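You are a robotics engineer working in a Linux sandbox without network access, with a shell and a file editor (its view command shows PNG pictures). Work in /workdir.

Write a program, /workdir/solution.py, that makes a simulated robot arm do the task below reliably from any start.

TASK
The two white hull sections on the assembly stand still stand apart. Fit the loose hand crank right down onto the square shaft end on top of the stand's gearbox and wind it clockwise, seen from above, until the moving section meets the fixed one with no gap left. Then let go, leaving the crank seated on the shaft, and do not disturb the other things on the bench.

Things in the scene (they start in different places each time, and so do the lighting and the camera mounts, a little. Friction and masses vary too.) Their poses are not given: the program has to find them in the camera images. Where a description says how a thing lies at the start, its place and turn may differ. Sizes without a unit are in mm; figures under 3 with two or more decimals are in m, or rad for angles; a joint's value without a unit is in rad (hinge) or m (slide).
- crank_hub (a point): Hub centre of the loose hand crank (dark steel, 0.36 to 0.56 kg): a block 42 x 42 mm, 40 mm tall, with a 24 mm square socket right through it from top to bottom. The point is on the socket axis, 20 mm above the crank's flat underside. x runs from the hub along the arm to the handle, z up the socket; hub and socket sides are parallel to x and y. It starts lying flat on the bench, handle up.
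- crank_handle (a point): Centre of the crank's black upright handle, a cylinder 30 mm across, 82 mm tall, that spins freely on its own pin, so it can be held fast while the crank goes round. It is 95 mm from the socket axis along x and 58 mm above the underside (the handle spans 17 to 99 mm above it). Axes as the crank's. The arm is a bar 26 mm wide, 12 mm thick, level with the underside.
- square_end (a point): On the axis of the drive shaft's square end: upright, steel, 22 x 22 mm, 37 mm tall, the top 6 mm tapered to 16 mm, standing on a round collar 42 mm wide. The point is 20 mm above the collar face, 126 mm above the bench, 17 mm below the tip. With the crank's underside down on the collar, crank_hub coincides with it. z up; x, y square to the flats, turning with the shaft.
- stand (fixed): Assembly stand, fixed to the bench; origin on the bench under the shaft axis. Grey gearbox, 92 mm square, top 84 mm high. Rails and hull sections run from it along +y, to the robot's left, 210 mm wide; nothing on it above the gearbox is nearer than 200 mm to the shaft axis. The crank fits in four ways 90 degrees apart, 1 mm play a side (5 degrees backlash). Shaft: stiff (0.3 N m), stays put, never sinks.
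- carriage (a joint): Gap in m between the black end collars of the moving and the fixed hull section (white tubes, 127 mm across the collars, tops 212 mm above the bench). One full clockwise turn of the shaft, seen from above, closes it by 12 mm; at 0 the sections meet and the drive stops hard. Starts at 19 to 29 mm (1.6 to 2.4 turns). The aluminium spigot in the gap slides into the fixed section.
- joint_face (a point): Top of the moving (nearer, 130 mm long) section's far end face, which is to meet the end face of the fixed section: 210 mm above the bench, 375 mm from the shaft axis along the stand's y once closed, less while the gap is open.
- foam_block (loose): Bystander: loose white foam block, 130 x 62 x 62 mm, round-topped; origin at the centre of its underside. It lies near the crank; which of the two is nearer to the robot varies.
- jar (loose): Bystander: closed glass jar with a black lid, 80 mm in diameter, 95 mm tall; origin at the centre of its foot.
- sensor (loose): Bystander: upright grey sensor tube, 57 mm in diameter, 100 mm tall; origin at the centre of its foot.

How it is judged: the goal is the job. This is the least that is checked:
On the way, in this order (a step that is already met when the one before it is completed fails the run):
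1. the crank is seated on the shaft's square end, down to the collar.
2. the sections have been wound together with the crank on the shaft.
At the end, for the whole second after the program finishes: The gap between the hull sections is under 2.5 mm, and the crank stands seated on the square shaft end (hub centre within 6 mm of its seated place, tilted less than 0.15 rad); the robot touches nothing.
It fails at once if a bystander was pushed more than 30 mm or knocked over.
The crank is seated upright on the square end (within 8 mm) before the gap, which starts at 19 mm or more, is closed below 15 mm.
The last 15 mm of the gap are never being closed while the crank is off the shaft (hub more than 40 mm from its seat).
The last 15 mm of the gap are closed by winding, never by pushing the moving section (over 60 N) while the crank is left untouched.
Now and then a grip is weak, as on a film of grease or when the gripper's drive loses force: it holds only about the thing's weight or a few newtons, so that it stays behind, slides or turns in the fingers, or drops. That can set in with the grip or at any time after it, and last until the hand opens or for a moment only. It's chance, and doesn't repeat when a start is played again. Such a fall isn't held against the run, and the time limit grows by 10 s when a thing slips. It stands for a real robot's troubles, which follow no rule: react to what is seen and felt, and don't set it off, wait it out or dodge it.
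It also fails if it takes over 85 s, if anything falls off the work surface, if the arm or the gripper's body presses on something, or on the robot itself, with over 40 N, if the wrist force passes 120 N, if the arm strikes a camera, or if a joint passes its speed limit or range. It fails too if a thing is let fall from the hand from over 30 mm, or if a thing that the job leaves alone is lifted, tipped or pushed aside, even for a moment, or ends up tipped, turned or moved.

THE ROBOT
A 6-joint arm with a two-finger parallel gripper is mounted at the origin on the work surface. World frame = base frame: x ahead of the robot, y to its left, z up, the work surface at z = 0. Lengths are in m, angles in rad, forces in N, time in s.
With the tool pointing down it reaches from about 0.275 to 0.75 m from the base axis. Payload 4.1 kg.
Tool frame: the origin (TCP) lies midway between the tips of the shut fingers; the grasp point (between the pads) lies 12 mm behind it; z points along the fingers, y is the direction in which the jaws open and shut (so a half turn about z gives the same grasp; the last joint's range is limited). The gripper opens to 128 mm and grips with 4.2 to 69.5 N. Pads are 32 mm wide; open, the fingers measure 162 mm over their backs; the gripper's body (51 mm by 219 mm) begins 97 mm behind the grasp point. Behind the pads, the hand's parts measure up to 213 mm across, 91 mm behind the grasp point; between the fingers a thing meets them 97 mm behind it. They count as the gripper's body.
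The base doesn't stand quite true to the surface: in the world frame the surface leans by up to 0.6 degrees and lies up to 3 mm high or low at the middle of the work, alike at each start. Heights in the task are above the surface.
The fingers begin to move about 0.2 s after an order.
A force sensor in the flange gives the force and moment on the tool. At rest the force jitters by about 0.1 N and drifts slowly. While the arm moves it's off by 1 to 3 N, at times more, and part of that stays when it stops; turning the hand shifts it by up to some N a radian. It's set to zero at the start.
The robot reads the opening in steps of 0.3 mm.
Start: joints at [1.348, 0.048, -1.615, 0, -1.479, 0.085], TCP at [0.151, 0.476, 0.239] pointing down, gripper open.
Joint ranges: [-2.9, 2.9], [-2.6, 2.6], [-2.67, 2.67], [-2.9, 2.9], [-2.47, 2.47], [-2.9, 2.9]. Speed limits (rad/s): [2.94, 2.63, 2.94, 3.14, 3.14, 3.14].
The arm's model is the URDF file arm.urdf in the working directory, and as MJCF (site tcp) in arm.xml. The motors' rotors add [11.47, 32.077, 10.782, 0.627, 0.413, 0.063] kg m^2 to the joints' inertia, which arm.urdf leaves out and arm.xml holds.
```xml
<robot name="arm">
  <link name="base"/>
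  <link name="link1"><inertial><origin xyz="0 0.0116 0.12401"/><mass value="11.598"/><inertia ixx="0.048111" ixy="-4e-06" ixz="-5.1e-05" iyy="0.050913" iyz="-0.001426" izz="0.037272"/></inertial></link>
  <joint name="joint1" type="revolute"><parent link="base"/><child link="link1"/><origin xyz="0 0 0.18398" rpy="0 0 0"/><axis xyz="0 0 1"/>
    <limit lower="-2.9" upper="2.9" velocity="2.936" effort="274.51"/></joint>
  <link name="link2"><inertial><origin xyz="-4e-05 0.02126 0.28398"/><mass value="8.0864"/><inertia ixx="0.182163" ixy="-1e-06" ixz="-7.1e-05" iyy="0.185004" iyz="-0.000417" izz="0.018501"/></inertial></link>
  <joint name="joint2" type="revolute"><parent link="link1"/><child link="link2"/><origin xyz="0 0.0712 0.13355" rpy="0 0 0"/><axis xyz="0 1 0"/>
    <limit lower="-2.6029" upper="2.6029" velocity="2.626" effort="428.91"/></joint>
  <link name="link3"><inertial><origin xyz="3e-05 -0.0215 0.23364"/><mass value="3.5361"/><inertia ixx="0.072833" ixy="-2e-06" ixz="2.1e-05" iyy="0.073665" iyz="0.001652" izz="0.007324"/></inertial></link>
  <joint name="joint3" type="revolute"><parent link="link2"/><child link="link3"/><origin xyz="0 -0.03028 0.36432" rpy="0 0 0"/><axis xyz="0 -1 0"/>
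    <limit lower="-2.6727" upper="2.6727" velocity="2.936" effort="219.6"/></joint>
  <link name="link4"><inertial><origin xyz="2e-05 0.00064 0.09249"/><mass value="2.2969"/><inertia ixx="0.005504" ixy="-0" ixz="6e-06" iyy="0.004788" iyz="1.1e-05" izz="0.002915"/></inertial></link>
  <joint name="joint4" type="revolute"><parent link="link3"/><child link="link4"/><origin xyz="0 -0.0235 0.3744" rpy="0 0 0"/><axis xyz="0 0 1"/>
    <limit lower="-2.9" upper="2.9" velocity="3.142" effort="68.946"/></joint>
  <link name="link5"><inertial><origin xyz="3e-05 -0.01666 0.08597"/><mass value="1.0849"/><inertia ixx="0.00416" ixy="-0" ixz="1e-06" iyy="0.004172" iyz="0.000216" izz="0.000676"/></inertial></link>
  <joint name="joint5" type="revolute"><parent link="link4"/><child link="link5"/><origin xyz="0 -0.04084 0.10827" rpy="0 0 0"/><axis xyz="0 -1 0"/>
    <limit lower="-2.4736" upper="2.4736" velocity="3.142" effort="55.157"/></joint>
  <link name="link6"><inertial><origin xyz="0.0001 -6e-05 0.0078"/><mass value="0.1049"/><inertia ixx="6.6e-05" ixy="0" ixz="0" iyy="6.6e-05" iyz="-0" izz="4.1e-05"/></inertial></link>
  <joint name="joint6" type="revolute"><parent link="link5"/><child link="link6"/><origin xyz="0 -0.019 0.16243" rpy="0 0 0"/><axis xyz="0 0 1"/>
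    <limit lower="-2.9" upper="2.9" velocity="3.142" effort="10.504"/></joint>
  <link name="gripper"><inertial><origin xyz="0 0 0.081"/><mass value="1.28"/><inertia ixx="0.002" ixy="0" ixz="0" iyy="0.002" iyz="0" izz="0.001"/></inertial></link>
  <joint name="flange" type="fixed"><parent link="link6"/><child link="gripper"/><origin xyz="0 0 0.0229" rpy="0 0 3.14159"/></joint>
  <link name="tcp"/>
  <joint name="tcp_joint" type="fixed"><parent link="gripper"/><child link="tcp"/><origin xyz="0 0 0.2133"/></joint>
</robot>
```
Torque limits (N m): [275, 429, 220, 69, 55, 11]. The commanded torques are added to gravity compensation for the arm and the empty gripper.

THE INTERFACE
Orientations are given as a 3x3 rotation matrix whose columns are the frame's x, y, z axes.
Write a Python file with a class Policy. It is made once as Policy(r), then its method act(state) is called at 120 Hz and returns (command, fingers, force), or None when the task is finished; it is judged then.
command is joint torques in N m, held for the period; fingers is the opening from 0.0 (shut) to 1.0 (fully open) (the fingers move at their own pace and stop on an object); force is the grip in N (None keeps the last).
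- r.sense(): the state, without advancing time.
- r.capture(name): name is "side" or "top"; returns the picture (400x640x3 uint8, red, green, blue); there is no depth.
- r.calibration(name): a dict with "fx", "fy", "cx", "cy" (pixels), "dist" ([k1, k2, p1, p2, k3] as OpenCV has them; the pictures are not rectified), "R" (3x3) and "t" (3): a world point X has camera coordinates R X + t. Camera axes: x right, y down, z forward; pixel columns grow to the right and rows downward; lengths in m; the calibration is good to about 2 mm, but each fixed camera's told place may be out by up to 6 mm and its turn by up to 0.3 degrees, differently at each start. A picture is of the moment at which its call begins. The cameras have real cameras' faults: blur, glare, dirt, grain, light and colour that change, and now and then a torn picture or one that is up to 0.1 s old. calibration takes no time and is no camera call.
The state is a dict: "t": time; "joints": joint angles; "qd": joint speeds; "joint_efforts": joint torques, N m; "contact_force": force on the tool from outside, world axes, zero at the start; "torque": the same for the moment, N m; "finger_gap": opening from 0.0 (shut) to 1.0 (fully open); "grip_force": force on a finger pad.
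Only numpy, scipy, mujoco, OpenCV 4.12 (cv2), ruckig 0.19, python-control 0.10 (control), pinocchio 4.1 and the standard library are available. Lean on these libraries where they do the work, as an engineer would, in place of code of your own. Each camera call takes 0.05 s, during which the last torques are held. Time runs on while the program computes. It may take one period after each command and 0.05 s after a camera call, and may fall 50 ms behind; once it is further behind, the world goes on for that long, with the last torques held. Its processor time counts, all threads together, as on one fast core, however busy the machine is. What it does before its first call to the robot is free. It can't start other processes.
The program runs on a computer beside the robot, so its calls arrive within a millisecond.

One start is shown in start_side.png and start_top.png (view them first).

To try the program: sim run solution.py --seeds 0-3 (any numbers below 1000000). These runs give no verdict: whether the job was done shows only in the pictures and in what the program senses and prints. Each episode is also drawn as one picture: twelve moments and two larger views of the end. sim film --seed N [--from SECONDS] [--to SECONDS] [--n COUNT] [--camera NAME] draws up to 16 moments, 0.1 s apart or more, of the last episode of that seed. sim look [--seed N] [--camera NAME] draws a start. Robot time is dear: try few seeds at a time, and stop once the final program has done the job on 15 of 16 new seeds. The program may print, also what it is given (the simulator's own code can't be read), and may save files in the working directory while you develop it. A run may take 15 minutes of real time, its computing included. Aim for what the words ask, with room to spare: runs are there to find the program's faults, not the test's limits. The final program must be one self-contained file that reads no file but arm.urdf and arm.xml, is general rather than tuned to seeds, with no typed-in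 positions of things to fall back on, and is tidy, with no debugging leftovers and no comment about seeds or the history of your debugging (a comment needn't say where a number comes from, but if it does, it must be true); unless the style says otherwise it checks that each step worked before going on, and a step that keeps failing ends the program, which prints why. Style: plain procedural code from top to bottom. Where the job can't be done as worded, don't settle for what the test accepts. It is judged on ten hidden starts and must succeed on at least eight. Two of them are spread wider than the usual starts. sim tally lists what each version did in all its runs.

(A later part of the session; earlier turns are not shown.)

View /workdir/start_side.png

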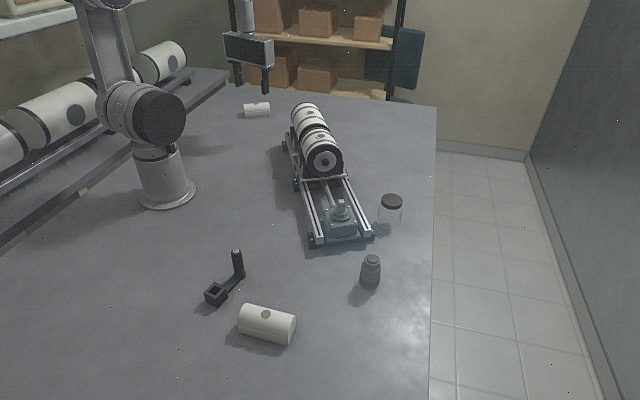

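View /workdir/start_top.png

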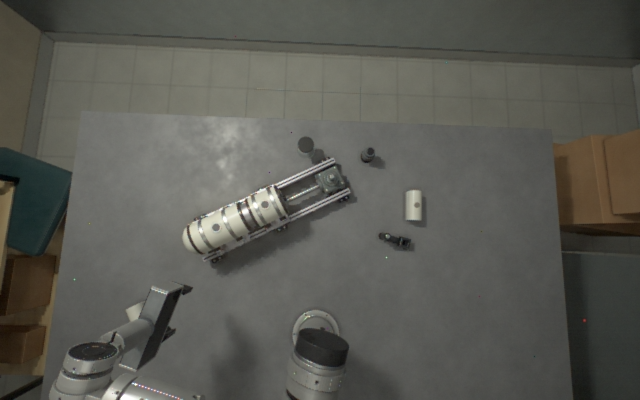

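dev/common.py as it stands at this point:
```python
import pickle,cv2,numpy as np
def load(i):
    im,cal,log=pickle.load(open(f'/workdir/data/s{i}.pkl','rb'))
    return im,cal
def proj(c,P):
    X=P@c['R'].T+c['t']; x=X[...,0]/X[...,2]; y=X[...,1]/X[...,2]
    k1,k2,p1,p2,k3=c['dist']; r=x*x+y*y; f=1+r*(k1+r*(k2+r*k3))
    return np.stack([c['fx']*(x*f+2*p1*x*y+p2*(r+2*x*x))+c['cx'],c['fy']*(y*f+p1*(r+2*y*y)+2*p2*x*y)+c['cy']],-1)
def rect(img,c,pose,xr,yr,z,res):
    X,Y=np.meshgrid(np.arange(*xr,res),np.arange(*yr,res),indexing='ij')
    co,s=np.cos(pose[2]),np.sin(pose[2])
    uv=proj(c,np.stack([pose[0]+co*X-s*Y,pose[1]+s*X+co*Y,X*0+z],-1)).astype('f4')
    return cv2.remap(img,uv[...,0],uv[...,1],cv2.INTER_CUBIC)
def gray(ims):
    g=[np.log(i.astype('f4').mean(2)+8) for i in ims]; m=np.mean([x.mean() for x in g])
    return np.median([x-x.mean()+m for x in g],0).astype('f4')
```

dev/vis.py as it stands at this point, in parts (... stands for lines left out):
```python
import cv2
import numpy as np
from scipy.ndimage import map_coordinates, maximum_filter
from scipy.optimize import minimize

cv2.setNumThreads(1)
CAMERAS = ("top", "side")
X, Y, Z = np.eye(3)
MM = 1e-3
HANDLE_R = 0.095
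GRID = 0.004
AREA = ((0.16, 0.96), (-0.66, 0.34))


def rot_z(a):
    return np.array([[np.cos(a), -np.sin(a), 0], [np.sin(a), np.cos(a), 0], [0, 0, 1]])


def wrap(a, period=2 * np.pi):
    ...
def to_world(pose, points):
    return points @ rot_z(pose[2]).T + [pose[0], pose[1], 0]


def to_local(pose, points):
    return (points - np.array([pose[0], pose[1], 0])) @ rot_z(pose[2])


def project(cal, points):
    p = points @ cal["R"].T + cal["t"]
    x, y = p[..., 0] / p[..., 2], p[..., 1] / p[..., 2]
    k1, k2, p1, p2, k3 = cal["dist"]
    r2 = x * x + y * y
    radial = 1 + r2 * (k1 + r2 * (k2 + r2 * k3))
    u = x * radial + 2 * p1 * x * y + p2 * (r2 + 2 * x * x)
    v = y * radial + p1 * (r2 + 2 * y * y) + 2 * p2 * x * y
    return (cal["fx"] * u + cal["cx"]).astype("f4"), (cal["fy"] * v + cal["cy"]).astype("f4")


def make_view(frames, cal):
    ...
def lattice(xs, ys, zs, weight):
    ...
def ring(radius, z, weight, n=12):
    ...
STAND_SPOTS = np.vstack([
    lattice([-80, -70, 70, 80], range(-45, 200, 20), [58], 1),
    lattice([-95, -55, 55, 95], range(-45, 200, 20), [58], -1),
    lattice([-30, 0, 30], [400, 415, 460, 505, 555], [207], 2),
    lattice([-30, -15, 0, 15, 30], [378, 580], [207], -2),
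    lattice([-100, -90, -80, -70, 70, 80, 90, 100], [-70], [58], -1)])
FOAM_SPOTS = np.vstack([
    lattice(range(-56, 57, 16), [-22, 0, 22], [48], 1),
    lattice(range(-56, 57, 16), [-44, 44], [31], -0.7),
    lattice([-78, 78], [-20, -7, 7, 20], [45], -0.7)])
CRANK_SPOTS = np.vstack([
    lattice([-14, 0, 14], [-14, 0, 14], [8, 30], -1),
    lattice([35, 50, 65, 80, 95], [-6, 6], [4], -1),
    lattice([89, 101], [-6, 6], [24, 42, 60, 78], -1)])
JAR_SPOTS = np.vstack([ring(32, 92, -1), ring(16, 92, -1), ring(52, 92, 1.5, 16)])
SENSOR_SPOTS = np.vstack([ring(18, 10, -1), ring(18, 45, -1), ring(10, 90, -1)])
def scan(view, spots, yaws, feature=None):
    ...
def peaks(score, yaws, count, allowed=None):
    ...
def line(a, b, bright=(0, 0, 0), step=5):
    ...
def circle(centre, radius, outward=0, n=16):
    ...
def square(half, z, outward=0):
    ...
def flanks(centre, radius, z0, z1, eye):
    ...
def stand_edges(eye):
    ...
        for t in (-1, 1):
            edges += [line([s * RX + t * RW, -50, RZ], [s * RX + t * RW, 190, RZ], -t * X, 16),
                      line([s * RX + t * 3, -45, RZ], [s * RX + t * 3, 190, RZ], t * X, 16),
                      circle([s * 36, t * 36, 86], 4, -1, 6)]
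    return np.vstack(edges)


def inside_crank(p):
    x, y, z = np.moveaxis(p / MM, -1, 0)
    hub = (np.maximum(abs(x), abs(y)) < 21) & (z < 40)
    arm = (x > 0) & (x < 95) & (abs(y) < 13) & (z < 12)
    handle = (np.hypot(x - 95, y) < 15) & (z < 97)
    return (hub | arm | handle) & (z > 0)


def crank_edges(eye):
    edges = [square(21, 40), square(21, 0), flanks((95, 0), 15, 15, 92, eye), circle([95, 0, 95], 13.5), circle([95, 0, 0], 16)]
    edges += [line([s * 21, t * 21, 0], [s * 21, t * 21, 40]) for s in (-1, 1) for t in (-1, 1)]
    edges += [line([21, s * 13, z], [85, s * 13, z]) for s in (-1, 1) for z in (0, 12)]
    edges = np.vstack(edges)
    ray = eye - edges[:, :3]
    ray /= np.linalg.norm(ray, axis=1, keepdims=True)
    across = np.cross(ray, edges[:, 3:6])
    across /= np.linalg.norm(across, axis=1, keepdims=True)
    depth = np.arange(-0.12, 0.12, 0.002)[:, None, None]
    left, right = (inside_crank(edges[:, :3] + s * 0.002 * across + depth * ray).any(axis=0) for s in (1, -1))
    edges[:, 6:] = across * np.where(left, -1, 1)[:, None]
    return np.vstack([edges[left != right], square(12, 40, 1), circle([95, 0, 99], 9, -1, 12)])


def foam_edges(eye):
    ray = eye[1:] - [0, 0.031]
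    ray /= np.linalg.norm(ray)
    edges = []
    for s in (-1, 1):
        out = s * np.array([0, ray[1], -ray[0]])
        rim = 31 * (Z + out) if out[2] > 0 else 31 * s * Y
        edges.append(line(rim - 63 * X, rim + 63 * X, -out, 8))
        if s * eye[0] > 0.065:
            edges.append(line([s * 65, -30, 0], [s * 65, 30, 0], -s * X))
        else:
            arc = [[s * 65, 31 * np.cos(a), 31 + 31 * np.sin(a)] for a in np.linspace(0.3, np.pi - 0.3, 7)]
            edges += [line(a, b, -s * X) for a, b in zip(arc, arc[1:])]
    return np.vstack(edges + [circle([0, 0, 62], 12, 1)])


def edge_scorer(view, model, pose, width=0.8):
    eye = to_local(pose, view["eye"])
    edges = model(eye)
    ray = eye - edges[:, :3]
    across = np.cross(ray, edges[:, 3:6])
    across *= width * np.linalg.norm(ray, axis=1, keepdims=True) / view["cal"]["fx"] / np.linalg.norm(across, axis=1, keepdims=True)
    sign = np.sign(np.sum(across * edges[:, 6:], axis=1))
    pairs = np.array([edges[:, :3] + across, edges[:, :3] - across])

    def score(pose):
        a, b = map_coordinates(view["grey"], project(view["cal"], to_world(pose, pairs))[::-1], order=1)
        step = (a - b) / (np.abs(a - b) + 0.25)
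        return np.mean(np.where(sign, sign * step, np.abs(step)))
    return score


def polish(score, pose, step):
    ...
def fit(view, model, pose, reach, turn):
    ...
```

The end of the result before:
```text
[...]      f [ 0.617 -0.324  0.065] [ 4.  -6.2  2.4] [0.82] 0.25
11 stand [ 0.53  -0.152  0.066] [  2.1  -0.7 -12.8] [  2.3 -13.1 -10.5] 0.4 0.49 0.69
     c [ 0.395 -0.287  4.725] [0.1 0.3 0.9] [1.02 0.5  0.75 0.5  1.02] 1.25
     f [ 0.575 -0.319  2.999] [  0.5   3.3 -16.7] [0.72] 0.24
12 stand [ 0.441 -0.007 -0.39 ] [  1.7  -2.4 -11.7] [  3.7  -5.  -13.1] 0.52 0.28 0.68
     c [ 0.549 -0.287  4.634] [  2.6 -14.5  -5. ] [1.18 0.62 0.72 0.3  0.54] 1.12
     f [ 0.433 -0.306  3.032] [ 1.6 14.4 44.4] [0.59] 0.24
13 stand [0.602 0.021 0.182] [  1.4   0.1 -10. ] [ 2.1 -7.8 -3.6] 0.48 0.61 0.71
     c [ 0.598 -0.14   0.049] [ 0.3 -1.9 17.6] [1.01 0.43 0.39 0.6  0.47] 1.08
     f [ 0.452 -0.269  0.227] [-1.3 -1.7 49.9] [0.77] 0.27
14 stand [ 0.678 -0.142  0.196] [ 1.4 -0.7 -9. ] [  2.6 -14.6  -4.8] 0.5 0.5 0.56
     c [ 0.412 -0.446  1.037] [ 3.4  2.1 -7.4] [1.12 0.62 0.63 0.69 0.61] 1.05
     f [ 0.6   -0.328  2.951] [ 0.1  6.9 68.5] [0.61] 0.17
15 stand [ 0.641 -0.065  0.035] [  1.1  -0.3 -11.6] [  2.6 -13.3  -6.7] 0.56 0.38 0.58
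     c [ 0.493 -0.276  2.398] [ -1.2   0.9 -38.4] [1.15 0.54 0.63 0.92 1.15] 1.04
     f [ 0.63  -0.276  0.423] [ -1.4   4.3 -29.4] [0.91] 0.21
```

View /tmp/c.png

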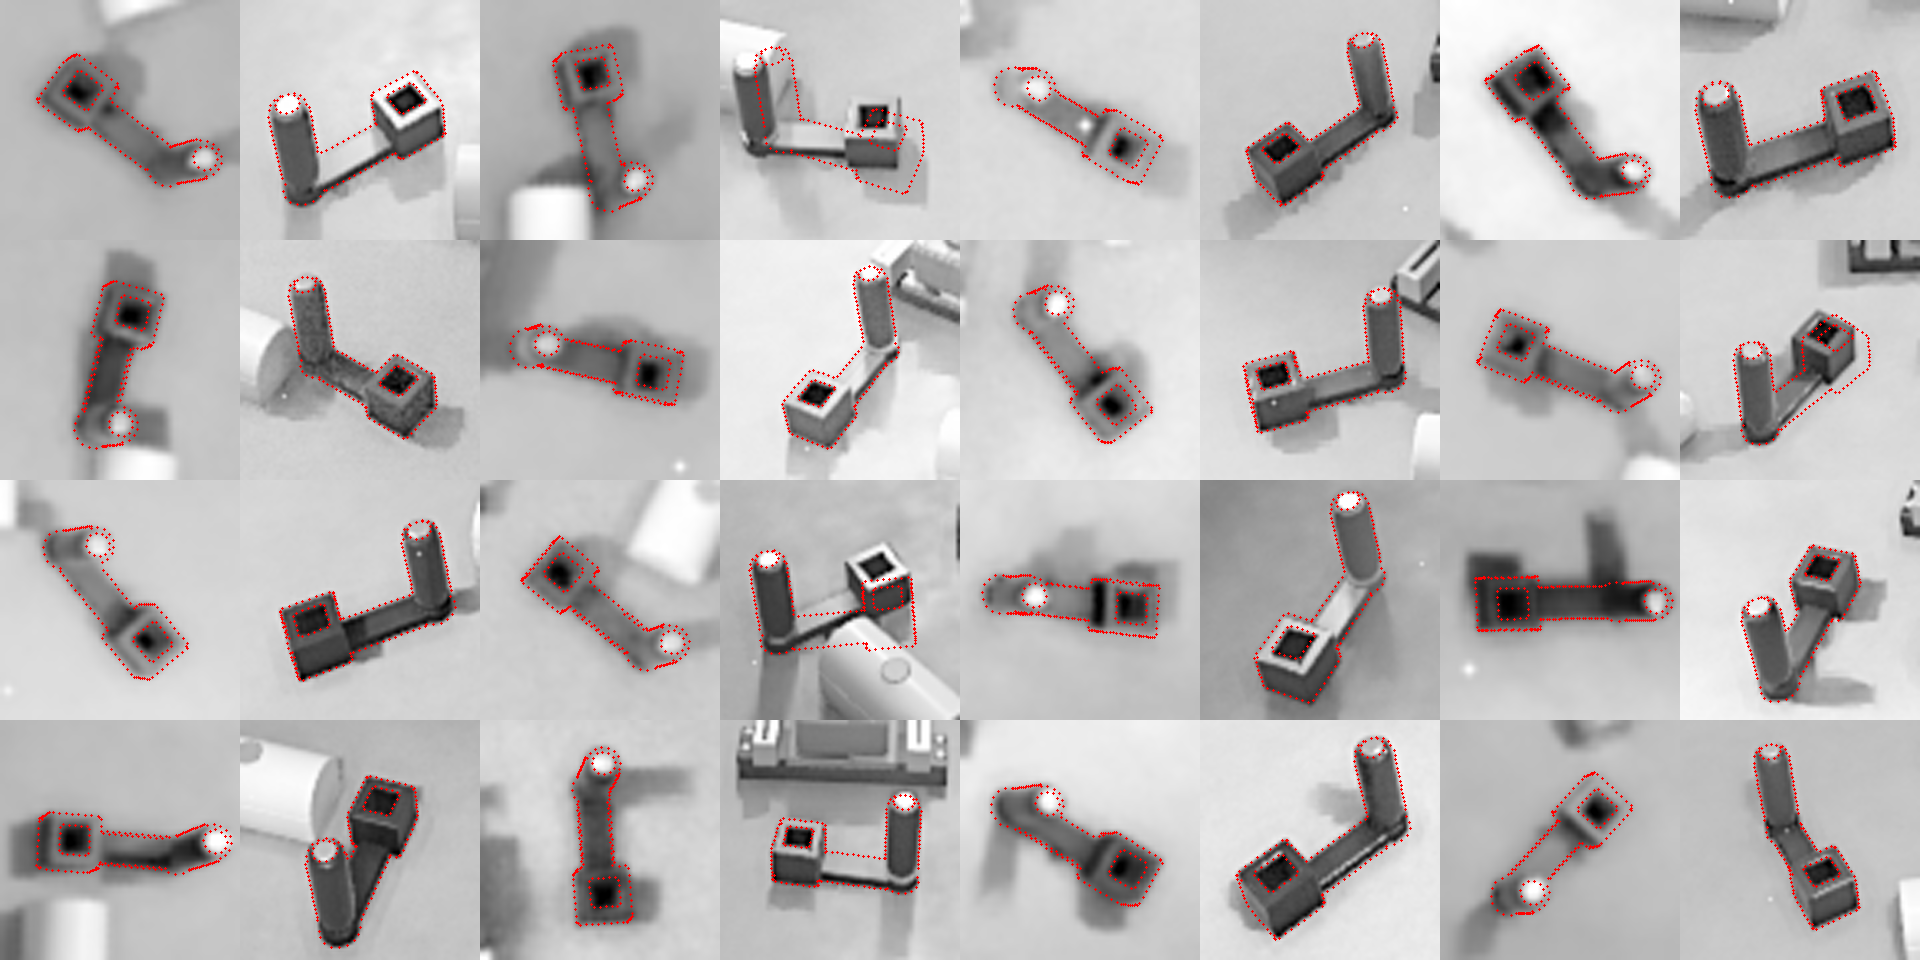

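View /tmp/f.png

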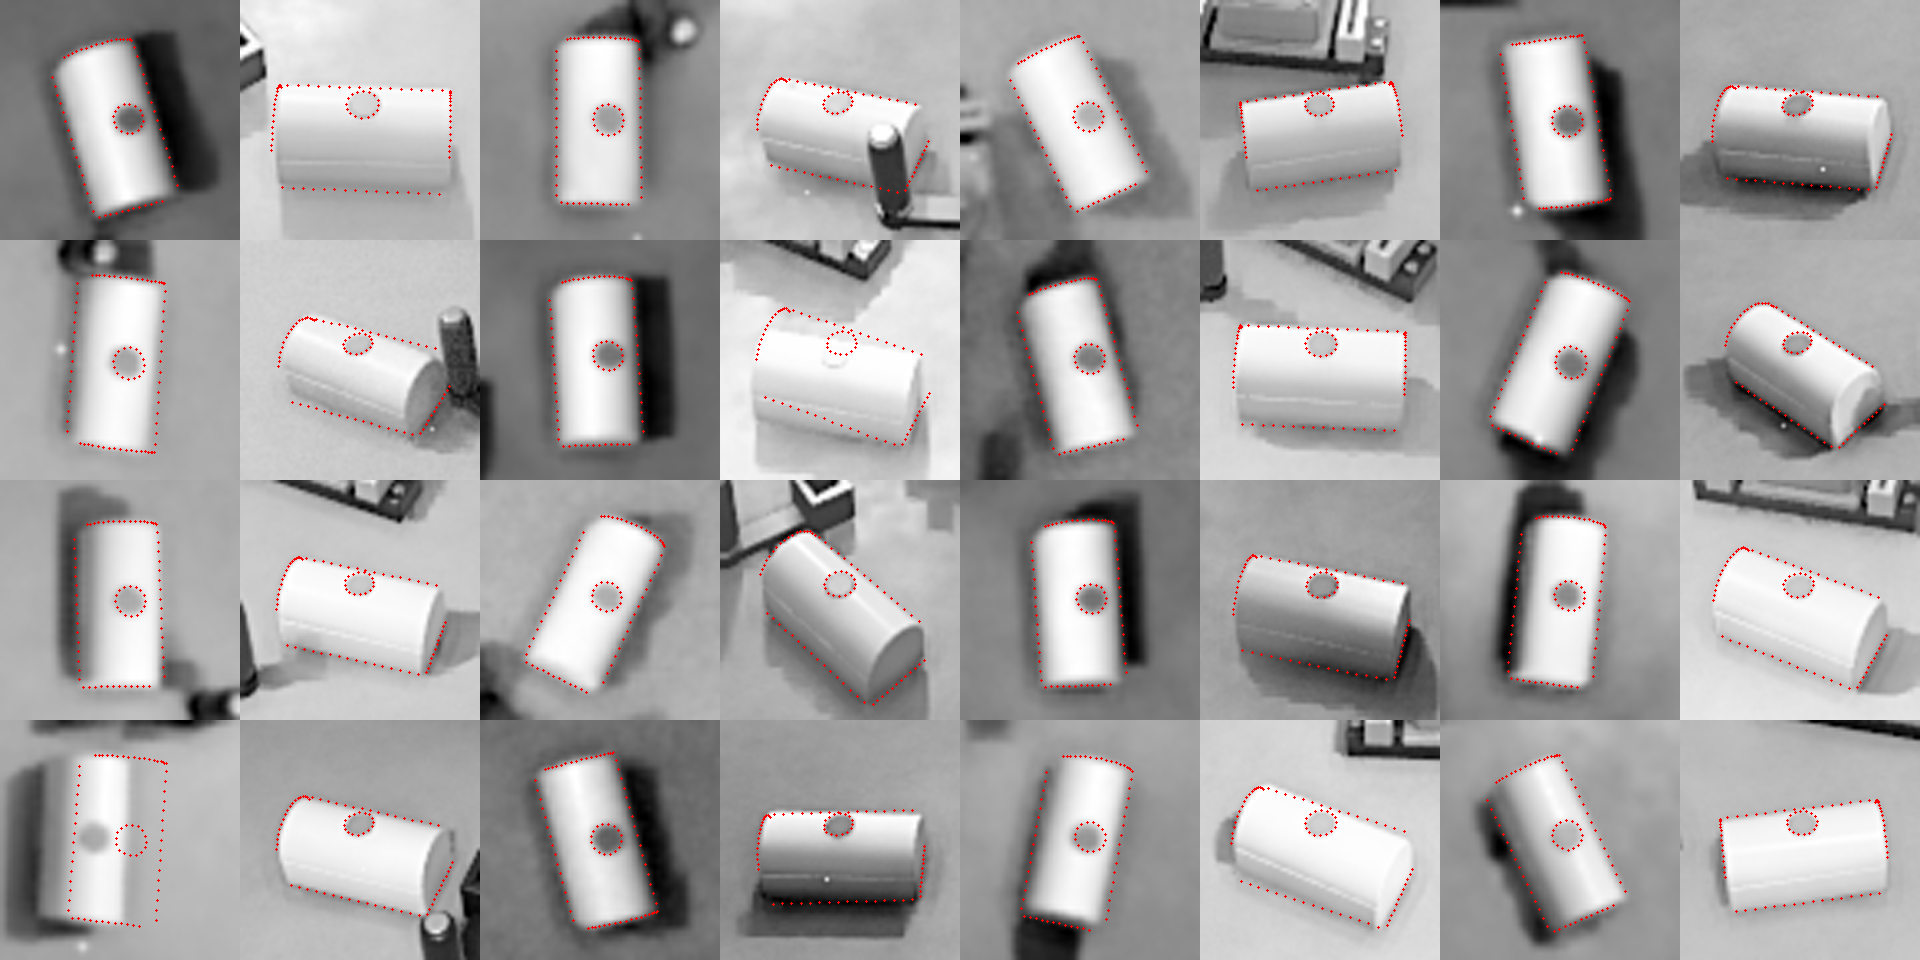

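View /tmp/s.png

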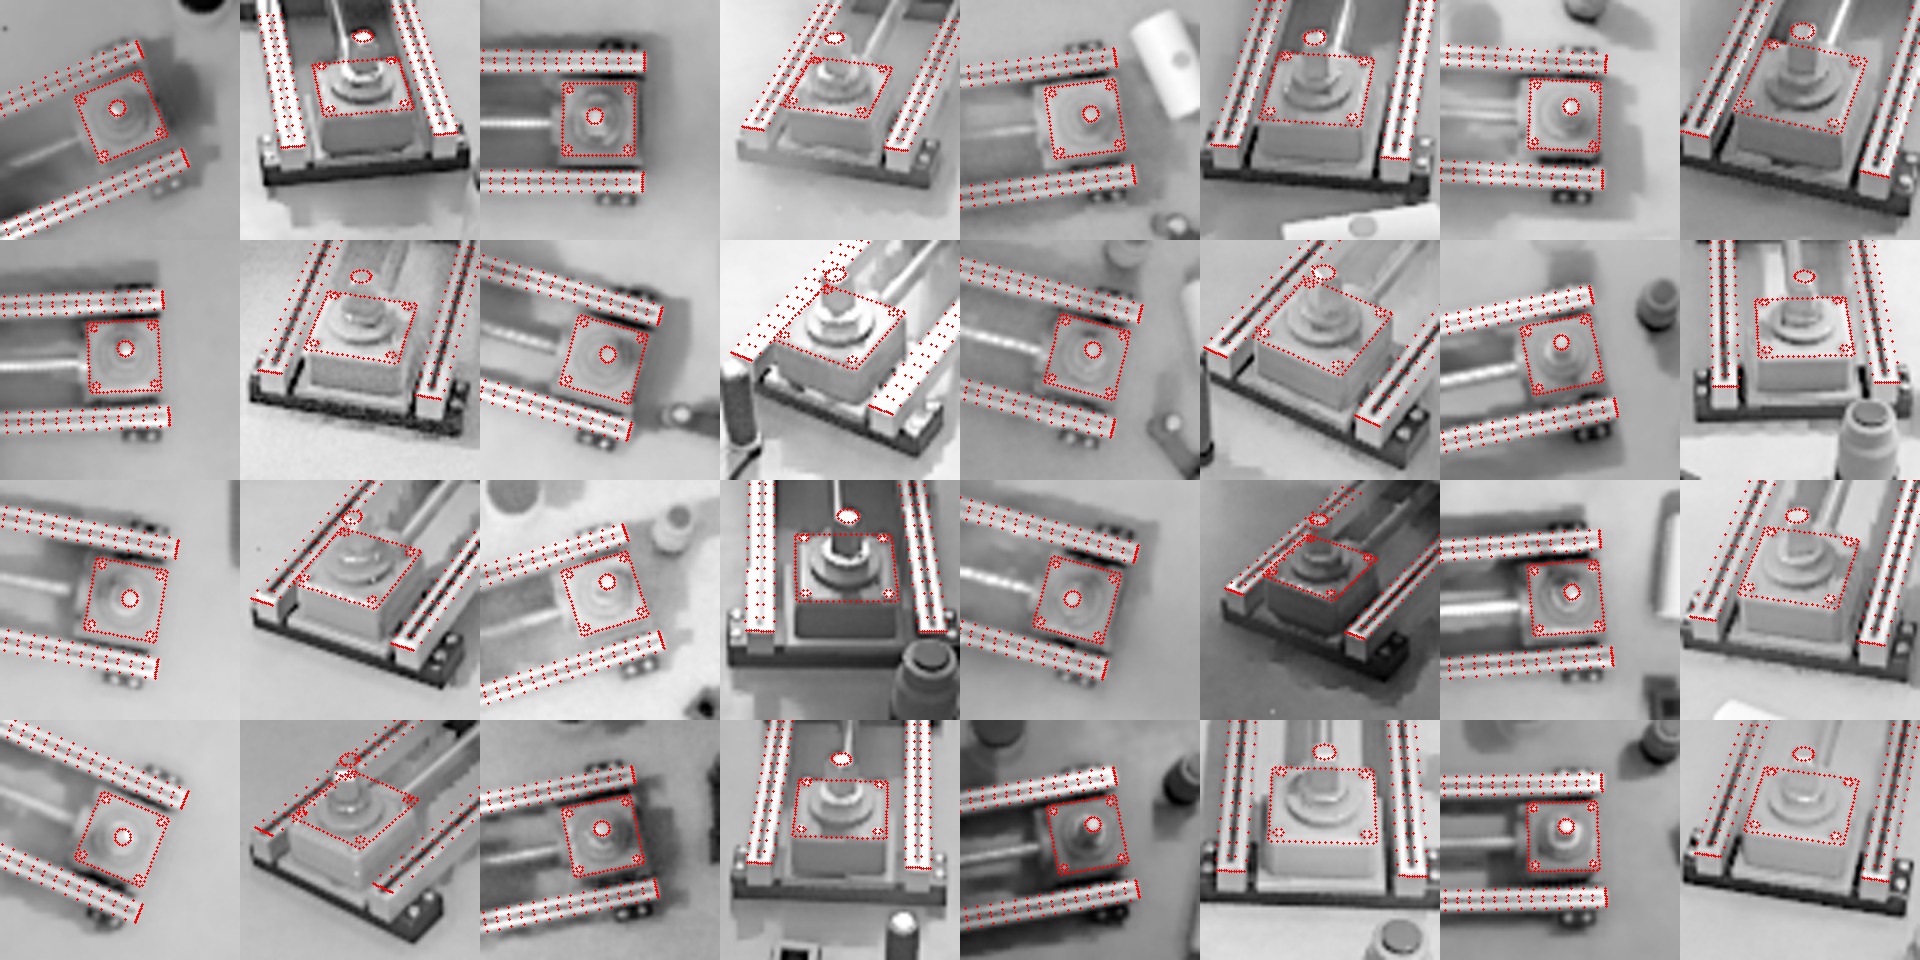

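```bash
cd /workdir/dev; python - <<'E'
s=open('vis.py').read()
a=s.index('RZ=58'); b=s.index('def inside_crank')
s=s[:a]+'''K=dict(RZ=58,RY=-54,RW=12.5,RX=75,GB=44,DY=480,DZ=210,BY=-43,BZ=22,SL=3,SC=36,SZ=86,RB=34,GZ=82,BR=32,BH=92)
def stand_edges(eye):
    globals().update(K)
    edges = [square(GB, GZ), circle([0, 0, 143], 9, -1), circle([0, DY, DZ], 13, 1)]
    for s in (-1, 1):
        edges += [line([s * RX - RW, RY, RZ], [s * RX + RW, RY, RZ], Y, 2)]
        for t in (-1, 1):
            edges += [line([s * RX + t * RW, -50, RZ], [s * RX + t * RW, 190, RZ], -t * X, 16),
                      line([s * RX + t * SL, -45, RZ], [s * RX + t * SL, 190, RZ], t * X, 16),
                      circle([s * SC, t * SC, SZ], 4, -1, 6)]
    if eye[1] < -0.5:
        edges += [line([-100, BY, 0], [100, BY, 0], -Z), line([-52, BY, BZ], [52, BY, BZ], Z)]
        edges += [line([s * RX - RW, RY, RB], [s * RX + RW, RY, RB], Z, 3) for s in (-1, 1)]
    return np.vstack(edges)


'''+s[b:]
a=s.index('def crank_edges'); b=s.index('def foam_edges')
s=s[:a]+'''def crank_edges(eye):
    tops = np.vstack([square(21, 40)] + [line([21, s * 13, 12], [85, s * 13, 12]) for s in (-1, 1)])
    edges = [tops, square(21, 0), flanks((95, 0), 14.5, 15, 90, eye), circle([95, 0, 0], 16)]
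    edges += [line([s * 21, t * 21, 0], [s * 21, t * 21, 40]) for s in (-1, 1) for t in (-1, 1)]
    edges += [line([21, s * 13, 0], [85, s * 13, 0]) for s in (-1, 1)]
    edges = np.vstack(edges)
    ray = eye - edges[:, :3]
    ray /= np.linalg.norm(ray, axis=1, keepdims=True)
    across = np.cross(ray, edges[:, 3:6])
    across /= np.linalg.norm(across, axis=1, keepdims=True)
    depth = np.arange(-0.12, 0.12, 0.002)[:, None, None]
    left, right = (inside_crank(edges[:, :3] + s * 0.002 * across + depth * ray) for s in (1, -1))
    hidden = (left | right)[depth.ravel() > 0.006].any(axis=0)
    left, right = left.any(axis=0), right.any(axis=0)
    edges[:, 6:] = across * np.where(left, -1, 1)[:, None]
    used = left != right
    if ray[0, 2] < 0.8:  # seen at a slant, the top faces may shine brighter than the bench
        edges[:len(tops), 6:] = 0
        used[:len(tops)] |= ~hidden[:len(tops)]
    return np.vstack([edges[used], square(12, 40, 1), circle([95, 0, 99], 9, -1, 12)])


'''+s[b:]
s=s.replace("edges.append(line(rim - 63 * X, rim + 63 * X, -out, 8))","edges.append(line(rim - 63 * X, rim + 63 * X, -out * (out[2] > 0), 8))")
s=s.replace("[s * 65, 30, 0], -s * X))","[s * 65, 30, 0]))")
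a=s.index('def edge_scorer')
s=s[:a]+'''def edge_scorer(view, model, pose, width):
    eye = to_local(pose, view["eye"])
    edges = model(eye)
    ray = eye - edges[:, :3]
    across = np.cross(ray, edges[:, 3:6])
    across *= width * np.linalg.norm(ray, axis=1, keepdims=True) / view["cal"]["fx"] / np.linalg.norm(across, axis=1, keepdims=True)
    sign = np.sign(np.sum(across * edges[:, 6:], axis=1))
    points = np.vstack([edges[:, :3] + across, edges[:, :3] - across])

    def score(yaw, places):
        world = points @ rot_z(yaw).T + np.c_[places, np.zeros(len(places))][:, None]
        a, b = np.hsplit(cv2.remap(view["grey"], *project(view["cal"], world), cv2.INTER_LINEAR), 2)
        step = (a - b) / (np.abs(a - b) + 0.25)
        return np.where(sign, sign * step, np.abs(step)).mean(axis=1)
    return score


def fit(views, model, pose, reach, turn, slack):
    """Returns per-view places, yaw, score."""
    places, yaw = np.tile(pose[:2], (len(views), 1)), pose[2]
    for width, step, n, turns in ((1.3, 0.0025, round(reach / 0.0025), np.arange(-2, 3) / 2), (0.9, 0.001, 3, np.arange(-2, 3) / 6), (0.8, 0.0004, 2, np.arange(-2, 3) / 18)):
        offsets = step * np.mgrid[-n:n + 1, -n:n + 1].reshape(2, -1).T
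        scorers = [edge_scorer(v, model, [*p, yaw], width) for v, p in zip(views, places)]
        grids = [p + offsets for p in places]
        apart = np.sum((grids[0][:, None] - grids[1]) ** 2, axis=2) / slack ** 2
        trials = []
        for a in yaw + turn * turns:
            first, second = (s(a, g) for s, g in zip(scorers, grids))
            total = (first[:, None] + second) / 2 - 0.01 * apart
            i, j = np.unravel_index(total.argmax(), total.shape)
            trials.append((total[i, j], a, [grids[0][i], grids[1][j]]))
        score, yaw, places = max(trials, key=lambda t: t[0])
    return np.array(places), yaw, score
'''
open('vis.py','w').write(s)
E
cat > d.py <<'E'
from common import load
from vis import *
import vis
D=[]
for i in range(16):
    im,cal=load(i); V=[make_view(im[c],cal[c]) for c in CAMERAS]
    yaws=np.arange(-.8,.8,.025); D.append([V,peaks(scan(V[0],STAND_SPOTS,yaws),yaws,1)[0]])
for it in range(4):
    F=[fit(V,stand_edges,p,.022,.025,.02) for V,p in D]
    print(np.round([f[2] for f in F],2), np.mean([f[0][1]-f[0][0] for f in F],0), np.std([f[0][1]-f[0][0] for f in F],0))
    def tot(): return sum(edge_scorer(v,stand_edges,[*p,f[1]],.8)(f[1],p[None])[0] for (V,_),f in zip(D,F) for v,p in zip(V,f[0]))
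    for k in K:
        k0=K[k]; r=[]
        ds=[-6,-4,-2,-1,0,1,2,4,6] if it<2 else [-1,-.5,0,.5,1]
        if k=='SL': ds=[-.5,0,.5]
        for d in ds: K[k]=k0+d; r.append(tot())
        K[k]=k0+ds[np.argmax(r)]
    print(K)
E
python d.py
```

```text
[0.48 0.47 0.56 0.53 0.49 0.46 0.52 0.51 0.52 0.49 0.44 0.47 0.43 0.54
 0.52 0.51] [-0.0019125 -0.002675 ] [0.00572471 0.00532641]
{'RZ': 58, 'RY': -55, 'RW': 11.5, 'RX': 75, 'GB': 44, 'DY': 482, 'DZ': 212, 'BY': -43, 'BZ': 20, 'SL': 3.5, 'SC': 36, 'SZ': 86, 'RB': 32, 'GZ': 81, 'BR': 26, 'BH': 86}
[0.5  0.47 0.57 0.52 0.5  0.46 0.53 0.52 0.53 0.49 0.45 0.49 0.44 0.55
 0.53 0.53] [-0.0019625  -0.00230625] [0.00570196 0.00542246]
{'RZ': 58, 'RY': -55, 'RW': 11.5, 'RX': 75, 'GB': 44, 'DY': 480, 'DZ': 213, 'BY': -42, 'BZ': 19, 'SL': 3.5, 'SC': 36, 'SZ': 86, 'RB': 31, 'GZ': 81, 'BR': 20, 'BH': 80}
[0.5  0.47 0.57 0.53 0.5  0.46 0.53 0.52 0.53 0.49 0.45 0.49 0.44 0.55
 0.53 0.53] [-0.00193125 -0.00245   ] [0.00565295 0.00550239]
{'RZ': 58, 'RY': -55, 'RW': 11.5, 'RX': 75, 'GB': 43.5, 'DY': 479.5, 'DZ': 213, 'BY': -42, 'BZ': 19, 'SL': 3.5, 'SC': 36, 'SZ': 86, 'RB': 31, 'GZ': 81, 'BR': 19, 'BH': 79}
[0.5  0.47 0.57 0.53 0.5  0.46 0.53 0.52 0.53 0.49 0.45 0.49 0.43 0.56
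 0.53 0.53] [-0.00191875 -0.002525  ] [0.00577767 0.00545899]
{'RZ': 58.5, 'RY': -55, 'RW': 11.5, 'RX': 75, 'GB': 43.5, 'DY': 479.5, 'DZ': 213, 'BY': -42, 'BZ': 19, 'SL': 3.5, 'SC': 36, 'SZ': 86, 'RB': 31, 'GZ': 81, 'BR': 18, 'BH': 78}
```

```bash
cd /workdir; cat > solution.py <<'E'
"""Fit the hand crank onto the stand's square shaft and wind the hull sections together.

The cameras give rough poses.  The fingers then feel the shaft for its exact place and turn, which
also corrects the cameras.  All steps that move the robot are generators which yield one command
per control period; job() at the bottom runs them in order.
"""
from types import SimpleNamespace

import cv2
import mujoco
import numpy as np
from ruckig import InputParameter, Ruckig, Synchronization, Trajectory
from scipy.spatial.transform import Rotation

cv2.setNumThreads(1)

X, Y, Z = np.eye(3)
MM = 1e-3
DT = 1 / 120
TURN = 2 * np.pi

# The things, in m.
HUB_WIDTH = 0.042
ARM_TOP = 0.012
THROW = 0.095
HANDLE_WIDTH = 0.030
SHAFT_WIDTH = 0.022
COLLAR_Z = 0.106
TIP_Z = 0.143
PITCH = 0.012

# The robot.
STROKE = 0.128
TORQUE_LIMITS = np.array([275, 429, 220, 69, 55, 11])
TOOL_DOWN = np.array([[0, 1, 0], [1, 0, 0], [0, 0, -1]])
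SERVO_RATE = 22.0
TRAVEL_Z = 0.27


class Failed(Exception):
    """A step that cannot be made to work; it ends the program."""


def rot_z(a):
    return np.array([[np.cos(a), -np.sin(a), 0], [np.sin(a), np.cos(a), 0], [0, 0, 1]])


def heading(a):
    return np.array([np.cos(a), np.sin(a)])


def wrap(a, period=TURN):
    return (a + period / 2) % period - period / 2


def to_world(pose, points):
    """A pose is (x, y, yaw) on the bench."""
    return points @ rot_z(pose[2]).T + [pose[0], pose[1], 0]


def to_local(pose, points):
    return (points - np.array([pose[0], pose[1], 0])) @ rot_z(pose[2])


#VISION#

# ---------------------------------------------------------------- motion

def make_arm():
    """The arm's model and the servo's state.  A hand pose is (x, y, z, direction of the jaws)."""
    model = mujoco.MjModel.from_xml_path("arm.xml")
    model.opt.gravity[:] = 0
    return SimpleNamespace(model=model, data=mujoco.MjData(model), state=None, goal=None, hand=None,
                           q_goal=None, qd_goal=np.zeros(6), qdd_goal=np.zeros(6), integral=np.zeros(6),
                           opening=STROKE, grip=20.0, force=np.zeros(3), force_zero=np.zeros(3))


def kinematics(arm, q):
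    """The TCP's position, rotation and Jacobian."""
    arm.data.qpos[:] = q
    mujoco.mj_kinematics(arm.model, arm.data)
    mujoco.mj_comPos(arm.model, arm.data)
    jacobian = np.zeros((6, 6))
    mujoco.mj_jacSite(arm.model, arm.data, jacobian[:3], jacobian[3:], 0)
    return arm.data.site_xpos[0].copy(), arm.data.site_xmat[0].reshape(3, 3).copy(), jacobian


def take_state(arm, state):
    arm.state = state
    position, rotation, _ = kinematics(arm, state["joints"])
    jaws = np.arctan2(rotation[1, 1], rotation[0, 1])
    if arm.goal is None:
        arm.goal, arm.q_goal = np.r_[position, jaws], np.array(state["joints"])
    arm.hand = np.r_[position, arm.goal[3] + wrap(jaws - arm.goal[3])]
    arm.force += 0.5 * (state["contact_force"] - arm.force_zero - arm.force)
    arm.gap = state["finger_gap"] * STROKE


def tick(arm):
    """One period of computed-torque servoing towards arm.goal, with the tool pointing down."""
    position, rotation, jacobian = kinematics(arm, arm.q_goal)
    twist = Rotation.from_matrix(rot_z(arm.goal[3]) @ TOOL_DOWN @ rotation.T).as_rotvec()
    step = np.linalg.solve(jacobian, np.r_[arm.goal[:3] - position, twist])
    step *= min(1, 2.4 * DT / max(np.abs(step).max(), 1e-9))
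    arm.qdd_goal += 0.5 * (np.clip((step / DT - arm.qd_goal) / DT, -10, 10) - arm.qdd_goal)
    arm.qd_goal = step / DT
    error = arm.q_goal - arm.state["joints"]
    arm.q_goal = arm.q_goal + step
    arm.integral = np.clip(arm.integral + 5 * error * DT, -0.02, 0.02)
    arm.data.qpos[:], arm.data.qvel[:] = arm.state["joints"], arm.qd_goal
    arm.data.qacc[:] = (arm.qdd_goal + SERVO_RATE ** 2 * (error + arm.integral)
                        + 1.8 * SERVO_RATE * (arm.qd_goal - arm.state["qd"]))
    mujoco.mj_inverse(arm.model, arm.data)
    yield np.clip(arm.data.qfrc_inverse, -TORQUE_LIMITS, TORQUE_LIMITS), arm.opening / STROKE, arm.grip


def pause(arm, seconds):
    for _ in range(round(seconds / DT)):
        yield from tick(arm)


def tare(arm):
    """Stand still and zero the force; returns how far the zero moved."""
    yield from pause(arm, 0.1)
    readings = []
    for _ in range(10):
        yield from tick(arm)
        readings.append(arm.state["contact_force"])
    change = np.mean(readings, axis=0) - arm.force_zero
    arm.force_zero, arm.force = arm.force_zero + change, np.zeros(3)
    return change


def move(arm, target, speed=0.55, stop=None):
    """Move the hand in a straight line; returns False if stop() cut the move short."""
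    plan, path = InputParameter(4), Trajectory(4)
    plan.current_position, plan.target_position = list(arm.goal), list(target)
    plan.max_velocity, plan.max_acceleration, plan.max_jerk = [speed] * 3 + [1.8], [1.6] * 3 + [8], [14] * 3 + [70]
    plan.synchronization = Synchronization.Phase
    Ruckig(4).calculate(plan, path)
    for t in np.arange(DT, path.duration + DT, DT):
        if stop and stop():
            return False
        arm.goal = np.array(path.at_time(min(t, path.duration))[0])
        yield from tick(arm)
    return True


def at_height(pose, z):
    return np.array([pose[0], pose[1], z, pose[3]])


def easy_jaws(arm, place, jaws):
    """Of the jaw directions half a turn apart, the one that keeps the last joint mid-range there."""
    middle = arm.goal[3] + arm.q_goal[5] + np.arctan2(place[1], place[0]) - np.arctan2(arm.goal[1], arm.goal[0])
    return middle + wrap(jaws - middle, np.pi)


def give_way(arm, damping=400.0, deadband=0.7):
    """Let the goal drift sideways with the force on the hand."""
    push = arm.force[:2]
    size = np.linalg.norm(push)
    if size > deadband:
        arm.goal[:2] += push / size * min((size - deadband) / damping, 0.05) * DT


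def close_fingers(arm, grip):
    """Shut the fingers, letting the hand centre itself on the thing; returns the width held."""
    arm.opening, arm.grip = 0.0, grip
    history = []
    while len(history) < 2.5 / DT:
        give_way(arm)
        yield from tick(arm)
        history.append(np.r_[arm.gap, arm.hand[:2]])
        if len(history) > 0.45 / DT and np.ptp(history[-18:], axis=0).max() < 0.00035:
            break
    return np.mean(history[-12:], axis=0)[0]


def open_fingers(arm, opening):
    arm.opening = opening
    for _ in range(round(1.5 / DT)):
        yield from tick(arm)
        if arm.gap > opening - 0.003:
            return
    raise Failed("the fingers do not open")


def touch_down(arm, lowest, force=6.0):
    """Sink slowly until something is felt; returns whether it was, above the lowest height."""
    return not (yield from move(arm, at_height(arm.goal, lowest), 0.02, lambda: arm.force[2] > force))


# ---------------------------------------------------------------- steps of the job

def look(r, arm):
    """Stand still and take a burst of pictures with each camera."""
    yield from pause(arm, 0.25)
    frames = {name: [] for name in CAMERAS}
    for name in CAMERAS * 5:
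        yield np.zeros(6), arm.opening / STROKE, arm.grip
        frames[name].append(r.capture(name))
    return [make_view(frames[name], r.calibration(name)) for name in CAMERAS]


def feel_shaft(arm, place):
    """Caliper the square end from several sides; returns its pose (x, y, direction of a flat)."""
    arm.opening = 0.07
    jaws = easy_jaws(arm, place, arm.goal[3]) 
    jaws = easy_jaws(arm, place, 0) - np.pi / 3
    yield from move(arm, at_height(arm.goal, TRAVEL_Z))
    yield from move(arm, [*place, TRAVEL_Z, jaws])
    yield from move(arm, at_height(arm.goal, TIP_Z + 0.015))
    yield from tare(arm)
    if not (yield from move(arm, at_height(arm.goal, COLLAR_Z + 0.012), 0.08, lambda: arm.force[2] > 10)):
        raise Failed("the fingers struck something on the way down to the shaft")
    touches = []
    for k in (0, 1, 2, 1, 0, 1):
        yield from move(arm, [*arm.goal[:3], jaws + k * np.pi / 3])
        yield from tare(arm)
        width = yield from close_fingers(arm, 15)
        touches.append([*arm.hand[:2], arm.hand[3], width])
        print("touch", arm.state["t"], np.round(touches[-1], 4))
        yield from open_fingers(arm, 0.05)
        if len(touches) >= 3:
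            recent = np.array(touches[-3:])
            normals = heading(recent[:, 2]).T
            offsets = np.sum(normals * recent[:, :2], axis=1)
            centre = np.linalg.lstsq(normals, offsets)[0]
            flats = np.radians(np.arange(0, 90, 0.25))
            widths = SHAFT_WIDTH * np.abs(heading(flats[:, None] - recent[:, 2])).sum(axis=0)
            misfit = np.std(widths - recent[:, 3], axis=1)
            best = misfit.argmin()
            print("shaft", centre, np.degrees(flats[best]), (widths[best] - recent[:, 3]) / MM, (normals @ centre - offsets) / MM)
            if np.abs(widths[best] - recent[:, 3]).max() < 0.002 and np.abs(normals @ centre - offsets).max() < 0.001:
                return np.r_[centre, flats[best]]
    raise Failed("the fingers find no 22 mm square where the shaft was seen")


def pick_crank(arm, crank):
    arm.opening = 0.062
    yield from move(arm, at_height(arm.goal, 0.18))
    yield from move(arm, [*crank[:2], 0.18, easy_jaws(arm, crank, crank[2])])
    yield from move(arm, at_height(arm.goal, 0.05), 0.3)
    yield from tare(arm)
    yield from move(arm, at_height(arm.goal, ARM_TOP + 0.008), 0.08, lambda: arm.force[2] > 8)
    yield from touch_down(arm, ARM_TOP - 0.008)
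    print("arm top", arm.hand)
    bench = arm.hand[2] - ARM_TOP
    yield from move(arm, at_height(arm.goal, bench + ARM_TOP + 0.003))
    yield from tare(arm)
    width = yield from close_fingers(arm, 65)
    print("hub", width, arm.hand)
    rise, turn = arm.hand[2] - bench, wrap(crank[2] - arm.goal[3])
    yield from move(arm, at_height(arm.goal, arm.goal[2] + 0.012))
    weight = -(yield from tare(arm))[2]
    print("weight", weight)
    return bench, rise, np.pi * round(turn / np.pi)


def seat_crank(arm, shaft, bench, rise):
    tip = bench + TIP_Z + rise
    yield from move(arm, at_height(arm.goal, tip + 0.012), 0.4)
    middle = easy_jaws(arm, shaft, arm.goal[3])
    jaws = arm.goal[3] + wrap(shaft[2] - arm.goal[3], np.pi / 2)
    yield from move(arm, [*shaft[:2], tip + 0.012, jaws], 0.4)
    yield from tare(arm)
    for k in range(round(5 / DT)):
        give_way(arm)
        arm.goal[2] -= np.clip((20 - arm.force[2]) / 1000, -0.02, 0.02) * DT
        yield from tick(arm)
        if arm.force[2] > 15 and arm.hand[2] < tip - 0.03:
            break
    print("seated", arm.state["t"], arm.hand, arm.hand[2] - rise - bench, arm.force)
    yield from move(arm, at_height(arm.goal, arm.goal[2] + 0.0005))
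    yield from open_fingers(arm, 0.06)


def wind(arm, shaft, angle, gap):
    yield from move(arm, at_height(arm.goal, 0.225))
    place = shaft[:2] + THROW * heading(angle)
    yield from move(arm, [*place, 0.225, easy_jaws(arm, shaft, angle + np.pi / 2)])
    yield from move(arm, at_height(arm.goal, COLLAR_Z + 0.055), 0.2)
    yield from tare(arm)
    width = yield from close_fingers(arm, 50)
    print("handle", width, arm.hand, place)
    centre = arm.goal[:2] - THROW * heading(angle)
    height, wound, speed = arm.goal[2], 0.0, 0.0
    while wound < gap + 0.005:
        wanted = 0.16 if wound < gap - 0.003 else 0.05
        speed += np.clip(wanted - speed, -0.3 * DT, 0.3 * DT)
        angle -= speed / THROW * DT
        wound += speed / THROW * DT / TURN * PITCH
        outward, backward = heading(angle), heading(angle + np.pi / 2)
        centre += outward * (arm.force[:2] @ outward) / 1000 * DT
        arm.goal[:2] = centre + THROW * outward
        arm.goal[2] += (arm.force[2] - 2 - 2000 * (arm.goal[2] - height)) / 2000 * DT
        yield from tick(arm)
        if arm.force[:2] @ backward > 25:
            break
    print("wound", arm.state["t"], wound, gap)
    for _ in range(60):
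        give_way(arm)
        yield from tick(arm)
    yield from open_fingers(arm, 0.07)
    yield from move(arm, at_height(arm.goal, TRAVEL_Z))


def job(r, arm):
    home = at_height(arm.goal, TRAVEL_Z)
    views = yield from look(r, arm)
    places, stand = find_stand(views)
    gap = measure_gap(views[0], [*places[0], stand[2]])
    print("stand", places, stand, gap, arm.state["t"])
    shift_views(views, places, stand)
    crank = find_crank(views, stand)
    shaft = yield from feel_shaft(arm, stand[:2])
    crank[:2] += shaft[:2] - stand[:2]
    stand[:2] = shaft[:2]
    print("crank", crank)
    bench, rise, turn = yield from pick_crank(arm, crank)
    yield from seat_crank(arm, shaft, bench, rise)
    yield from wind(arm, shaft, arm.goal[3] + turn, gap)
    yield from move(arm, home)
    views = yield from look(r, arm)
    print("gap", measure_gap(views[0], [*places[0], stand[2]]))


class Policy:
    def __init__(self, r):
        self.arm = make_arm()
        self.steps = job(r, self.arm)

    def act(self, state):
        take_state(self.arm, state)
        try:
            return next(self.steps, None)
        except Failed as reason:
            print(f"Stopped at {state['t']:.1f} s: {reason}")
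            return None
E
python - <<'E'
v=open('dev/vis.py').read()
v=v[v.index('def project'):]
a=v.index('K=dict'); b=v.index('def inside_crank')
v=v[:a]+'''def stand_edges(eye):
    """Gearbox top with its screws, shaft tip, the fixed section's dot, and the slotted rails."""
    edges = [square(44, 82), circle([0, 0, 143], 9, -1), circle([0, 480, 212], 13, 1)]
    for s in (-1, 1):
        edges.append(line([s * 63, -55, 58], [s * 87, -55, 58], Y, 2))
        for t in (-1, 1):
            edges += [line([s * 75 + t * 12, -50, 58], [s * 75 + t * 12, 190, 58], -t * X, 16),
                      line([s * 75 + t * 3.5, -45, 58], [s * 75 + t * 3.5, 190, 58], t * X, 16),
                      circle([s * 36, t * 36, 86], 4, -1, 6)]
    if eye[1] < -0.5:  # the dark cross beam under the rails' ends is in sight
        edges += [line([-100, -42, 0], [100, -42, 0], -Z), line([-52, -42, 19], [52, -42, 19], Z)]
        edges += [line([s * 63, -55, 32], [s * 87, -55, 32], Z, 3) for s in (-1, 1)]
    return np.vstack(edges)


'''+v[b:]
v='''CAMERAS = ("top", "side")
GRID = 0.004
AREA = ((0.16, 0.96), (-0.66, 0.34))


'''+v+'''

def find_stand(views):
    yaws = np.arange(-0.9, 0.9, 0.025)
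    pose = peaks(scan(views[0], STAND_SPOTS, yaws), yaws, 1)[0]
    places, yaw, score = fit(views, stand_edges, pose, 0.022, 0.025, 0.02)
    if score < 0.3:
        raise Failed("the stand is not to be seen")
    return places, np.r_[places.mean(axis=0), yaw]


def shift_views(views, places, stand):
    for view, place in zip(views, places):
        error = np.r_[place - stand[:2], 0]
        view["cal"]["t"] = view["cal"]["t"] + view["cal"]["R"] @ error
        view["eye"] = view["eye"] - error


def measure_gap(view, stand):
    """The dots on top of the two sections are 170 mm apart when these meet."""
    offsets = np.mgrid[-6:6.1:1, -40:10:0.25].reshape(2, -1).T * MM
    places = stand[:2] + offsets @ rot_z(stand[2])[:2, :2].T
    shifts = []
    for y in (480, 310):
        score = edge_scorer(view, lambda eye: circle([0, y, 212], 13, 1, 32), stand, 1.0)(stand[2], places)
        shifts.append(offsets[score.argmax(), 1])
    return shifts[0] - shifts[1]


def off_stand(stand):
    cells = to_local(stand, np.dstack(np.meshgrid(*(np.arange(lo, hi, GRID) for lo, hi in AREA), [0], indexing="ij")))
    return (np.abs(cells[..., 0]) > 0.11) | (cells[..., 1] < -0.06)


def find_crank(views, stand):
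    yaws = np.arange(48) * TURN / 48
    guesses = peaks(sum(scan(view, CRANK_SPOTS, yaws) for view in views), yaws, 6, off_stand(stand))
    fits = [fit(views, crank_edges, guess, 0.012, 0.16, 0.003) for guess in guesses]
    places, yaw, score = max(fits, key=lambda f: f[2])
    print("crank fits", np.round([f[2] for f in fits], 2), (places[1] - places[0]) / MM)
    return np.r_[places.mean(axis=0), yaw]

'''
s=open('solution.py').read().replace('#VISION#\n',v); open('solution.py','w').write(s)
E
cat > dev/tail.py <<'E'

import pickle as _pk, sys as _sys, time as _time
_Base = Policy
class _R:
    def __init__(s, r): s.r = r; s.im = []
    def capture(s, n):
        i = s.r.capture(n); s.im.append((n, i)); return i
    def __getattr__(s, k): return getattr(s.r, k)
class Policy(_Base):
    def __init__(s, r):
        s.r = _R(r); super().__init__(s.r); s.log = []; s.saved = False
    def act(s, st):
        c = super().act(st); a = s.arm
        g = s.steps; names = []
        while g is not None and hasattr(g, 'gi_code'): names.append(g.gi_code.co_name); g = g.gi_yieldfrom
        s.log.append(dict(st, goal=a.goal.copy(), hand=a.hand.copy(), q_goal=a.q_goal.copy(), force=a.force.copy(), opening=a.opening, tau=None if c is None else c[0], where='/'.join(names[1:])))
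        if c is None or (st['t'] > 84.5 and not s.saved) or (np.linalg.norm(st['contact_force']) > 70 and not s.saved):
            s.saved = True
            cal = {n: s.r.calibration(n) for n in CAMERAS}
            _pk.dump((s.log, s.r.im, cal), open('data/log_%d.pkl' % int(abs(cal['top']['t'][0]) * 1e7), 'wb')); print('LOG', int(abs(cal['top']['t'][0]) * 1e7))
        return c
E
cat > dev/go.sh <<'E'
cd /workdir; cat solution.py dev/tail.py > logged.py; sim run logged.py --seeds $1
E
cat > dev/e.py <<'E'
import sys; sys.path.insert(0,'/workdir')
from solution import *
from common import load
import time
for i in range(16):
    im,cal=load(i); t0=time.process_time(); V=[make_view(im[c],cal[c]) for c in CAMERAS]
    pl,st=find_stand(V); g=measure_gap(V[0],[*pl[0],st[2]]); shift_views(V,pl,st); c=find_crank(V,st); print(i,c.round(3),g,time.process_time()-t0)
E
cd dev; python e.py
```

```text
crank fits [0.15 0.4  0.62 0.14 0.18 0.16] [ 1.5 -0.6]
0 [ 0.536 -0.307  4.022] 0.02475 2.6936440989999997
crank fits [0.49 0.27 0.51 0.23 0.23 0.14] [ 1.5 -1. ]
1 [ 0.603 -0.28   3.29 ] 0.024 2.2170705040000005
crank fits [0.6  0.18 0.28 0.41 0.26 0.17] [1.4 0.4]
2 [ 0.342 -0.313  1.065] 0.021500000000000002 2.3101581579999992
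crank fits [0.63 0.3  0.53 0.25 0.24 0.25] [0.6 2.3]
3 [ 0.574 -0.389  3.772] 0.0265 2.2490493450000013
crank fits [0.59 0.3  0.29 0.3  0.23 0.25] [ 1.9 -0.6]
4 [ 0.524 -0.307  2.838] 0.0225 2.208554678999999
crank fits [0.55 0.56 0.29 0.27 0.35 0.21] [ 0.4 -1. ]
5 [ 0.413 -0.25   1.351] 0.027500000000000004 2.341493791999998
crank fits [0.6  0.31 0.34 0.19 0.35 0.24] [0.4 0.4]
6 [ 0.441 -0.308  0.67 ] 0.0245 2.4231481310000014
crank fits [0.62 0.31 0.35 0.36 0.27 0.3 ] [ 0.8 -1. ]
7 [ 0.579 -0.17   4.346] 0.0195 2.4248059570000002
crank fits [0.66 0.35 0.34 0.33 0.36 0.34] [1.9 0.4]
8 [ 0.398 -0.409  0.697] 0.023250000000000003 2.4940315579999996
crank fits [0.52 0.28 0.39 0.13 0.13 0.14] [1.5 0. ]
9 [ 0.538 -0.206  3.896] 0.0215 2.3248242400000017
crank fits [0.46 0.14 0.18 0.16 0.48 0.16] [ 2.9 -3.1]
10 [ 0.413 -0.43   1.535] 0.022000000000000002 2.1949726809999994
crank fits [0.51 0.27 0.33 0.34 0.26 0.3 ] [0. 0.]
11 [ 0.398 -0.287  4.73 ] 0.02375 2.179146405000001
crank fits [0.55 0.28 0.14 0.14 0.26 0.26] [ 4.6 -2.1]
12 [ 0.55  -0.291  4.632] 0.02725 2.432424645000001
crank fits [0.57 0.19 0.2  0.22 0.3  0.21] [0.6 0. ]
13 [ 0.591 -0.144  0.078] 0.025750000000000002 2.2279860980000024
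crank fits [0.57 0.31 0.28 0.47 0.29 0.14] [3.1 0. ]
14 [ 0.415 -0.452  1.047] 0.026750000000000003 2.241950671000005
crank fits [0.57 0.28 0.28 0.28 0.57 0.3 ] [ 0.  -0.4]
15 [ 0.493 -0.28   2.365] 0.0205 2.3302056600000043
```

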